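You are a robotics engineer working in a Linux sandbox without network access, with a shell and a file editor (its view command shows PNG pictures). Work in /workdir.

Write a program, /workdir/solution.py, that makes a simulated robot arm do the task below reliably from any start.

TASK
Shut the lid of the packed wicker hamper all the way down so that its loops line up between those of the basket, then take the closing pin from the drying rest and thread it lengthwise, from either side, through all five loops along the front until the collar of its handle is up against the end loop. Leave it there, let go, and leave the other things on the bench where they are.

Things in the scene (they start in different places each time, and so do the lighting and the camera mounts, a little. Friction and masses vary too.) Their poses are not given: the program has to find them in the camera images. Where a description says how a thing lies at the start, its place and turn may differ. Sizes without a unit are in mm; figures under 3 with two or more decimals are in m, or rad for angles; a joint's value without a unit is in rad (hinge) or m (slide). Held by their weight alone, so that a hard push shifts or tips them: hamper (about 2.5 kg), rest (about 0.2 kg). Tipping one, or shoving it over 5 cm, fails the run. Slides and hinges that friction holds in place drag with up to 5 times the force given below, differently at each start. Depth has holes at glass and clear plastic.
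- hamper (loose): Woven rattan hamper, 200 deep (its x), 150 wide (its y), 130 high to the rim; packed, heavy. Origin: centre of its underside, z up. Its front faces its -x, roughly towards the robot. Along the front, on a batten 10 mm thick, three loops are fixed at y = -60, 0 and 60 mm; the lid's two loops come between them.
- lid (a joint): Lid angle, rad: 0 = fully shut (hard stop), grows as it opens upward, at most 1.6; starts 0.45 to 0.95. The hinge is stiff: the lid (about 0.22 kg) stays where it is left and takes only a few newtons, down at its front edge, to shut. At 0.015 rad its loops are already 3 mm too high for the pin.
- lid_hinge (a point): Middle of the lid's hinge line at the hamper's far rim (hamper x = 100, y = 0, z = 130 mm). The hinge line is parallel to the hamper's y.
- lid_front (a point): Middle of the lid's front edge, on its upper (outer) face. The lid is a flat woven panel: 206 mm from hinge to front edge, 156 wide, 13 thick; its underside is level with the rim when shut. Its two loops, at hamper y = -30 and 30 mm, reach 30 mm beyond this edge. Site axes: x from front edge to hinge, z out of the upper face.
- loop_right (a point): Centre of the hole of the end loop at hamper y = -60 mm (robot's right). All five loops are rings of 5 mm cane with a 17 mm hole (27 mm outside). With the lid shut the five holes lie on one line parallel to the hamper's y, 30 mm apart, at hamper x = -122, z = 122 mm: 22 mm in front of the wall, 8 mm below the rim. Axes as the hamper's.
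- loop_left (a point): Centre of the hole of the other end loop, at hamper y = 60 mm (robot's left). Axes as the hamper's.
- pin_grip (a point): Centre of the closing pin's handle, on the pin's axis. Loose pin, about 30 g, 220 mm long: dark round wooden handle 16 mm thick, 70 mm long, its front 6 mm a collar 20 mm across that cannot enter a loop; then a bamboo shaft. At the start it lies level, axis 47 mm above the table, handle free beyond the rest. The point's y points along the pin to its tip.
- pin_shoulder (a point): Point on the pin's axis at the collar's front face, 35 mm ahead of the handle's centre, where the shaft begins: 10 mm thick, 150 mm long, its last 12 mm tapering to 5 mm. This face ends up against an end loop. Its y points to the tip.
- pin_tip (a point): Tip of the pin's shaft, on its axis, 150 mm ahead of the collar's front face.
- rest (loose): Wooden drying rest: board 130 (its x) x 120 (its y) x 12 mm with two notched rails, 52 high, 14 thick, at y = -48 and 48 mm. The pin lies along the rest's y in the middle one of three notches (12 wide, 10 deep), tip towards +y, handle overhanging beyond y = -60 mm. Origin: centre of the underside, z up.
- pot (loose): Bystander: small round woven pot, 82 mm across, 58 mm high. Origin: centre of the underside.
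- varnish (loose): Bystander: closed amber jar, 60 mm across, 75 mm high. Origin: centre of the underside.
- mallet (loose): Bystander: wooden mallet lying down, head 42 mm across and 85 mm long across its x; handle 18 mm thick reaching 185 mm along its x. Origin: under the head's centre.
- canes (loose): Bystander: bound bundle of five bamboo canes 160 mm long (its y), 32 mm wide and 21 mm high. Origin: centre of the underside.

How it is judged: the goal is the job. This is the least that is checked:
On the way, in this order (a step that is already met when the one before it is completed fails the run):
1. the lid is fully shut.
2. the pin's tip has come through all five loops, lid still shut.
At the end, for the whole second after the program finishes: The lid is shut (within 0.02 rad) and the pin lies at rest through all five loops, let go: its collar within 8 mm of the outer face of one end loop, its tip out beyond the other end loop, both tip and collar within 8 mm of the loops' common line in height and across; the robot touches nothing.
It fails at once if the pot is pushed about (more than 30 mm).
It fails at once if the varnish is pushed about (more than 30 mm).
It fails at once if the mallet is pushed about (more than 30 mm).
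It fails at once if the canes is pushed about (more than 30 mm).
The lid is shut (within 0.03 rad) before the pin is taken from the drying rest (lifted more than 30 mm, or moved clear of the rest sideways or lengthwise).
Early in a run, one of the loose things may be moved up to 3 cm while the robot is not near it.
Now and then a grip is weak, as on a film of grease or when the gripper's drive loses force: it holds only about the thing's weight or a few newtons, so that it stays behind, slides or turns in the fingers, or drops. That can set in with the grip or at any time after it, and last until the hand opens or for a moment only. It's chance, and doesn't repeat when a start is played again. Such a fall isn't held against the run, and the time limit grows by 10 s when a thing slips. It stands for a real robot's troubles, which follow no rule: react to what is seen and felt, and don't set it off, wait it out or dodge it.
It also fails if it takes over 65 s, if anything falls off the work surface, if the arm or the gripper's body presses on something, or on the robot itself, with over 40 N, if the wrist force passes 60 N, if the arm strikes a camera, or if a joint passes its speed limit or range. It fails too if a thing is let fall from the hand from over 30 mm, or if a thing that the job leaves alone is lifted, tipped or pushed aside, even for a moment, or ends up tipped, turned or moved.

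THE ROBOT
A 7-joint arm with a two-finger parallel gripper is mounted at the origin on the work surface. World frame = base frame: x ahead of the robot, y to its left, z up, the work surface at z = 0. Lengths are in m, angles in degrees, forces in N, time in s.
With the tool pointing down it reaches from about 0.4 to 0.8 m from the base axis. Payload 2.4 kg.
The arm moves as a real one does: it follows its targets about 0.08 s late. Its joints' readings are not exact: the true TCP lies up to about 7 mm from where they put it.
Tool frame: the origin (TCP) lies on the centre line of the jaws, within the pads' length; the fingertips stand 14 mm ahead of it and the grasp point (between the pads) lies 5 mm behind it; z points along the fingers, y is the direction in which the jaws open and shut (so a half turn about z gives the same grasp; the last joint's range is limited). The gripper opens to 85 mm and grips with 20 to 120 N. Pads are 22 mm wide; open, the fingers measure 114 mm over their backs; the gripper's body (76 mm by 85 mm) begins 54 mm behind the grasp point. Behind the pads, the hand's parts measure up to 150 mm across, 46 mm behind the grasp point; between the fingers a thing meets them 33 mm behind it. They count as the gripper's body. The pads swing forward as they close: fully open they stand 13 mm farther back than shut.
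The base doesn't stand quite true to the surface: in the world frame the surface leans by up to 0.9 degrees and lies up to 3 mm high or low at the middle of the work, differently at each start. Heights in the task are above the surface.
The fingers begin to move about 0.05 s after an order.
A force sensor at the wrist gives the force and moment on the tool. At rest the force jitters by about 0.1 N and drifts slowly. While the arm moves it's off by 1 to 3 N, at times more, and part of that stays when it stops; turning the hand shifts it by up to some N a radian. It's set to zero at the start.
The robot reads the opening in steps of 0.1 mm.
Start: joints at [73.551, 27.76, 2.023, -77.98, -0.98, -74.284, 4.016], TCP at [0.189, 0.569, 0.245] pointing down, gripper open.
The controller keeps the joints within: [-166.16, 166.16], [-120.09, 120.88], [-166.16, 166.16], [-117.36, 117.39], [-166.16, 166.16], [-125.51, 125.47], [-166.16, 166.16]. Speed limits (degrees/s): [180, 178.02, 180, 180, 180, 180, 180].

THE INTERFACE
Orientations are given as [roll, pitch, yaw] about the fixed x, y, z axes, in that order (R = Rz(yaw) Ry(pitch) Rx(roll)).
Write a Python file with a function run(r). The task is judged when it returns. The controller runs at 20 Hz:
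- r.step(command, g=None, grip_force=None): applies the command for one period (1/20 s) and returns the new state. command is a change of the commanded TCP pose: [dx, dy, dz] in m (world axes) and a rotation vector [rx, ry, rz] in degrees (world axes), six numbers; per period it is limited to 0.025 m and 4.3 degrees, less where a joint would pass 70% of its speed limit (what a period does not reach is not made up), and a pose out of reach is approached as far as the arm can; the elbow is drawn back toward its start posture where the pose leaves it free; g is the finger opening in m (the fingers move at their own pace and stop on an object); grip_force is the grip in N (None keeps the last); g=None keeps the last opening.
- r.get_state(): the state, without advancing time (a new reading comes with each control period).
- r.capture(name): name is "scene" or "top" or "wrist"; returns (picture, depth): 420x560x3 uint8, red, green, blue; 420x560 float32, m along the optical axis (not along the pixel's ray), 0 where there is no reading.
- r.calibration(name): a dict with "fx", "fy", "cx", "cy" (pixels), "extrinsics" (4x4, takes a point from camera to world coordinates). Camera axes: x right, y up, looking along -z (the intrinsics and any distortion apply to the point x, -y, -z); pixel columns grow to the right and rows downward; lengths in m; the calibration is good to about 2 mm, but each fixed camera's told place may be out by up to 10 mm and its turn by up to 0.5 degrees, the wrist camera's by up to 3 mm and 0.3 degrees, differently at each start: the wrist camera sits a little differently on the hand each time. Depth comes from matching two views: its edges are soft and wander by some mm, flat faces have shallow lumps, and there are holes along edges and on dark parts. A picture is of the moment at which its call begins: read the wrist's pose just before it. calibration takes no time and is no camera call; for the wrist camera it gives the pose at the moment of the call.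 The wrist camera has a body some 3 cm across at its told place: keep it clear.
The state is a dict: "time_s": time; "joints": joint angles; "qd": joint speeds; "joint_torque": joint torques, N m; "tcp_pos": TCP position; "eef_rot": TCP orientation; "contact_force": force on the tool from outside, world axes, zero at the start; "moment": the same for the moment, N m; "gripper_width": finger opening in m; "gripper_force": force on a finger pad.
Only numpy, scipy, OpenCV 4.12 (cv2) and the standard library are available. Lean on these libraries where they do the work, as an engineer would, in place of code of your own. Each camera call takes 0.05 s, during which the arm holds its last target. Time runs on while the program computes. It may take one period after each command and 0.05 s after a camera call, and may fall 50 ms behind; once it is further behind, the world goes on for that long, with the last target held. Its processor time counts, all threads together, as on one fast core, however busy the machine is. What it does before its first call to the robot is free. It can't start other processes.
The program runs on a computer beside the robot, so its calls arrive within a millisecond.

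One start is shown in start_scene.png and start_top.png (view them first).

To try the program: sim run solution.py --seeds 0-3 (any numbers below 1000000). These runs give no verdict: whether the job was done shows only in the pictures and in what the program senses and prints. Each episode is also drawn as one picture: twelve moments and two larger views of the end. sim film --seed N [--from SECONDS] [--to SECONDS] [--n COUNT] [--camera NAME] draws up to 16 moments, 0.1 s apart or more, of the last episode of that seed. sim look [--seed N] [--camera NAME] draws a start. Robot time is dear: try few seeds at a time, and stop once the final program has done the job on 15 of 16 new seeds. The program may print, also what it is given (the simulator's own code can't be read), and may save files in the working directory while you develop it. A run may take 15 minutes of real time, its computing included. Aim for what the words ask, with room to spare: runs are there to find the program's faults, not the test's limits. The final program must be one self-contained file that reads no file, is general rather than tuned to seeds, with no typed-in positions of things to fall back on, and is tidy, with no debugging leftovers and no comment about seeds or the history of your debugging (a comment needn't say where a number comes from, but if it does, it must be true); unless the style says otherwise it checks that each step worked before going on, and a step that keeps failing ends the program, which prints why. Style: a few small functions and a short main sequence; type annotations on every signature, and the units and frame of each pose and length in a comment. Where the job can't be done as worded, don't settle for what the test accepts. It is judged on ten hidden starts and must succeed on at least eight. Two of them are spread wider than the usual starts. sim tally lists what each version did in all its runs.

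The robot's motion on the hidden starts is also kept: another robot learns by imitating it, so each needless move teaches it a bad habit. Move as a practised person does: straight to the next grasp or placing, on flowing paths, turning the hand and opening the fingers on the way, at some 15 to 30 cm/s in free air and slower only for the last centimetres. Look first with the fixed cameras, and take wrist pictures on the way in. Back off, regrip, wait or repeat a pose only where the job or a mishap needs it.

View /workdir/start_scene.png

View /workdir/start_top.png

```bash
cd /workdir; ls -la; sim --help; sim run --help; sim film --help; sim look --help; nproc; python3 -c "import matplotlib; print(1)"; python3 -V
```

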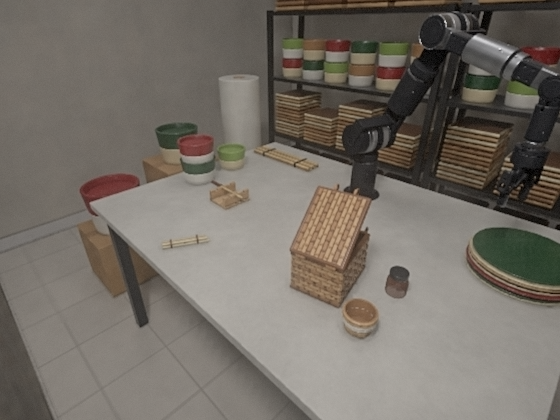

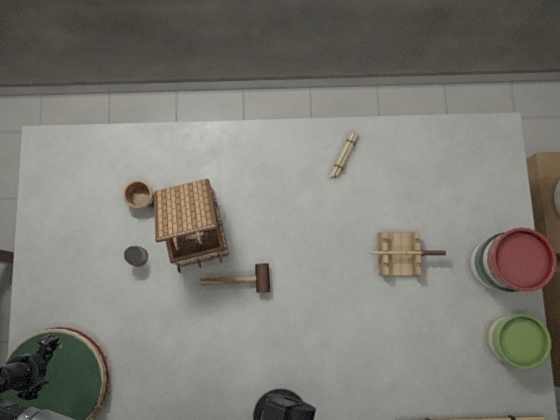

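```text
total 604
drwxr-xr-x  3 agent agent   4096 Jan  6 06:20 .
drwxr-xr-x 23 root  root    4096 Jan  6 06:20 ..
drwxr-xr-x  2 agent agent   4096 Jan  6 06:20 pics
-rw-r--r--  1 agent agent 315315 Jan  1  1970 start_scene.png
-rw-r--r--  1 agent agent 290022 Jan  1  1970 start_top.png
usage: sim [-h] {run,look,film,tally} ...

positional arguments:
  {run,look,film,tally}

options:
  -h, --help            show this help message and exit
usage: sim run [-h] [--seeds SEEDS] [--film] program

positional arguments:
  program

options:
  -h, --help     show this help message and exit
  --seeds SEEDS
  --film
usage: sim film [-h] [--seed SEED] [--from START] [--to STOP] [--n N]
                [--camera CAMERA]

options:
  -h, --help       show this help message and exit
  --seed SEED
  --from START
  --to STOP
  --n N
  --camera CAMERA
usage: sim look [-h] [--seed SEED] [--camera CAMERA]

options:
  -h, --help       show this help message and exit
  --seed SEED
  --camera CAMERA
4
Python 3.13.15
Traceback (most recent call last):
  File "<string>", line 1, in <module>
    import matplotlib; print(1)
    ^^^^^^^^^^^^^^^^^
ModuleNotFoundError: No module named 'matplotlib'
```

```bash
cd /workdir; mkdir -p data; cat > grab.py <<'E'
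import numpy as np, pickle, time, os
def run(r):
    d={}
    d['state']=r.get_state()
    for n in ('top','scene','wrist'):
        d[n]=(r.calibration(n),)+tuple(r.capture(n))
    k=len(os.listdir('data'))
    pickle.dump(d,open(f'data/s{time.time_ns()}.pkl','wb'))
    print(d['state']); 
    for n in ('top','scene','wrist'): print(n,d[n][0])
E
sim run grab.py --seeds 0-0; ls data pics
```

```text
seed 0: ran (1.45 s)
  peaks (forces smoothed over 0.04 s; joint_speed as a share of its limit): {'wrist_N': 0.02, 'joint_speed': 0.0}
  printed:
    {'time_s': 0.0, 'joints': array([ 73.55072313,  27.76084746,   2.02685277, -78.02898555,
            -0.97449379, -74.28408915,   4.01659743]), 'qd': array([-0.13697589, -0.06592145, -0.11046234, -0.02286943,  0.07085417,
            0.22890213,  0.01449872]), 'joint_torque': array([-8.58732953e-02, -3.93906778e+01, -1.61754394e+00,  1.42060219e+01,
           -6.36181602e-01, -7.28616735e-03,  2.81414027e-02]), 'tcp_pos': array([0.18901425, 0.56905427, 0.24490508]), 'eef_rot': array([-1.79997849e+02,  5.72364152e-02,  7.16276807e+01]), 'contact_force': array([0., 0., 0.]), 'moment': array([-0.00405777, -0.00262471, -0.00610352]), 'gripper_force': 0.0, 'gripper_width': 0.085384}
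    top {'fx': 523.21044464393, 'fy': 523.21044464393, 'cx': 271.6494185096724, 'cy': 205.66571866497165, 'extrinsics': array([[-1.01445642e-02,  9.83941084e-01, -1.78205024e-01,
             3.35825240e-01],
           [-9.99919725e-01, -1.13348789e-02, -5.66259676e-03,
             1.18034525e-03],
           [-7.59159395e-03,  1.78133274e-01,  9.83977085e-01,
             1.56826992e+00],
           [ 0.00000000e+00,  0.00000000e+00,  0.00000000e+00,
             1.00000000e+00]])}
    scene {'fx': 334.62123201698427, 'fy': 334.62123201698427, 'cx': 272.11176846733304, 'cy': 205.98218135485862, 'extrinsics': array([[-0.73388927, -0.34054742,  0.58773633,  1.19755618],
           [ 0.67904187, -0.39018745,  0.62181661,  0.69206373],
           [ 0.0175693 ,  0.85544211,  0.51760034,  0.73853887],
           [ 0.        ,  0.        ,  0.        ,  1.        ]])}
    wrist {'fx': 302.3204764001605, 'fy': 302.3204764001605, 'cx': 278.7203417590492, 'cy': 211.73200961535392, 'extrinsics': array([[ 9.49239483e-01,  3.02065274e-01,  8.77551933e-02,
             1.90893836e-01],
           [-3.14553755e-01,  9.11033087e-01,  2.66598293e-01,
             6.42382250e-01],
           [ 5.82201767e-04, -2.80669351e-01,  9.59804343e-01,
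             3.72680256e-01],
           [ 0.00000000e+00,  0.00000000e+00,  0.00000000e+00,
             1.00000000e+00]])}
1 run
data:
s1799216488469621067.pkl

pics:
```

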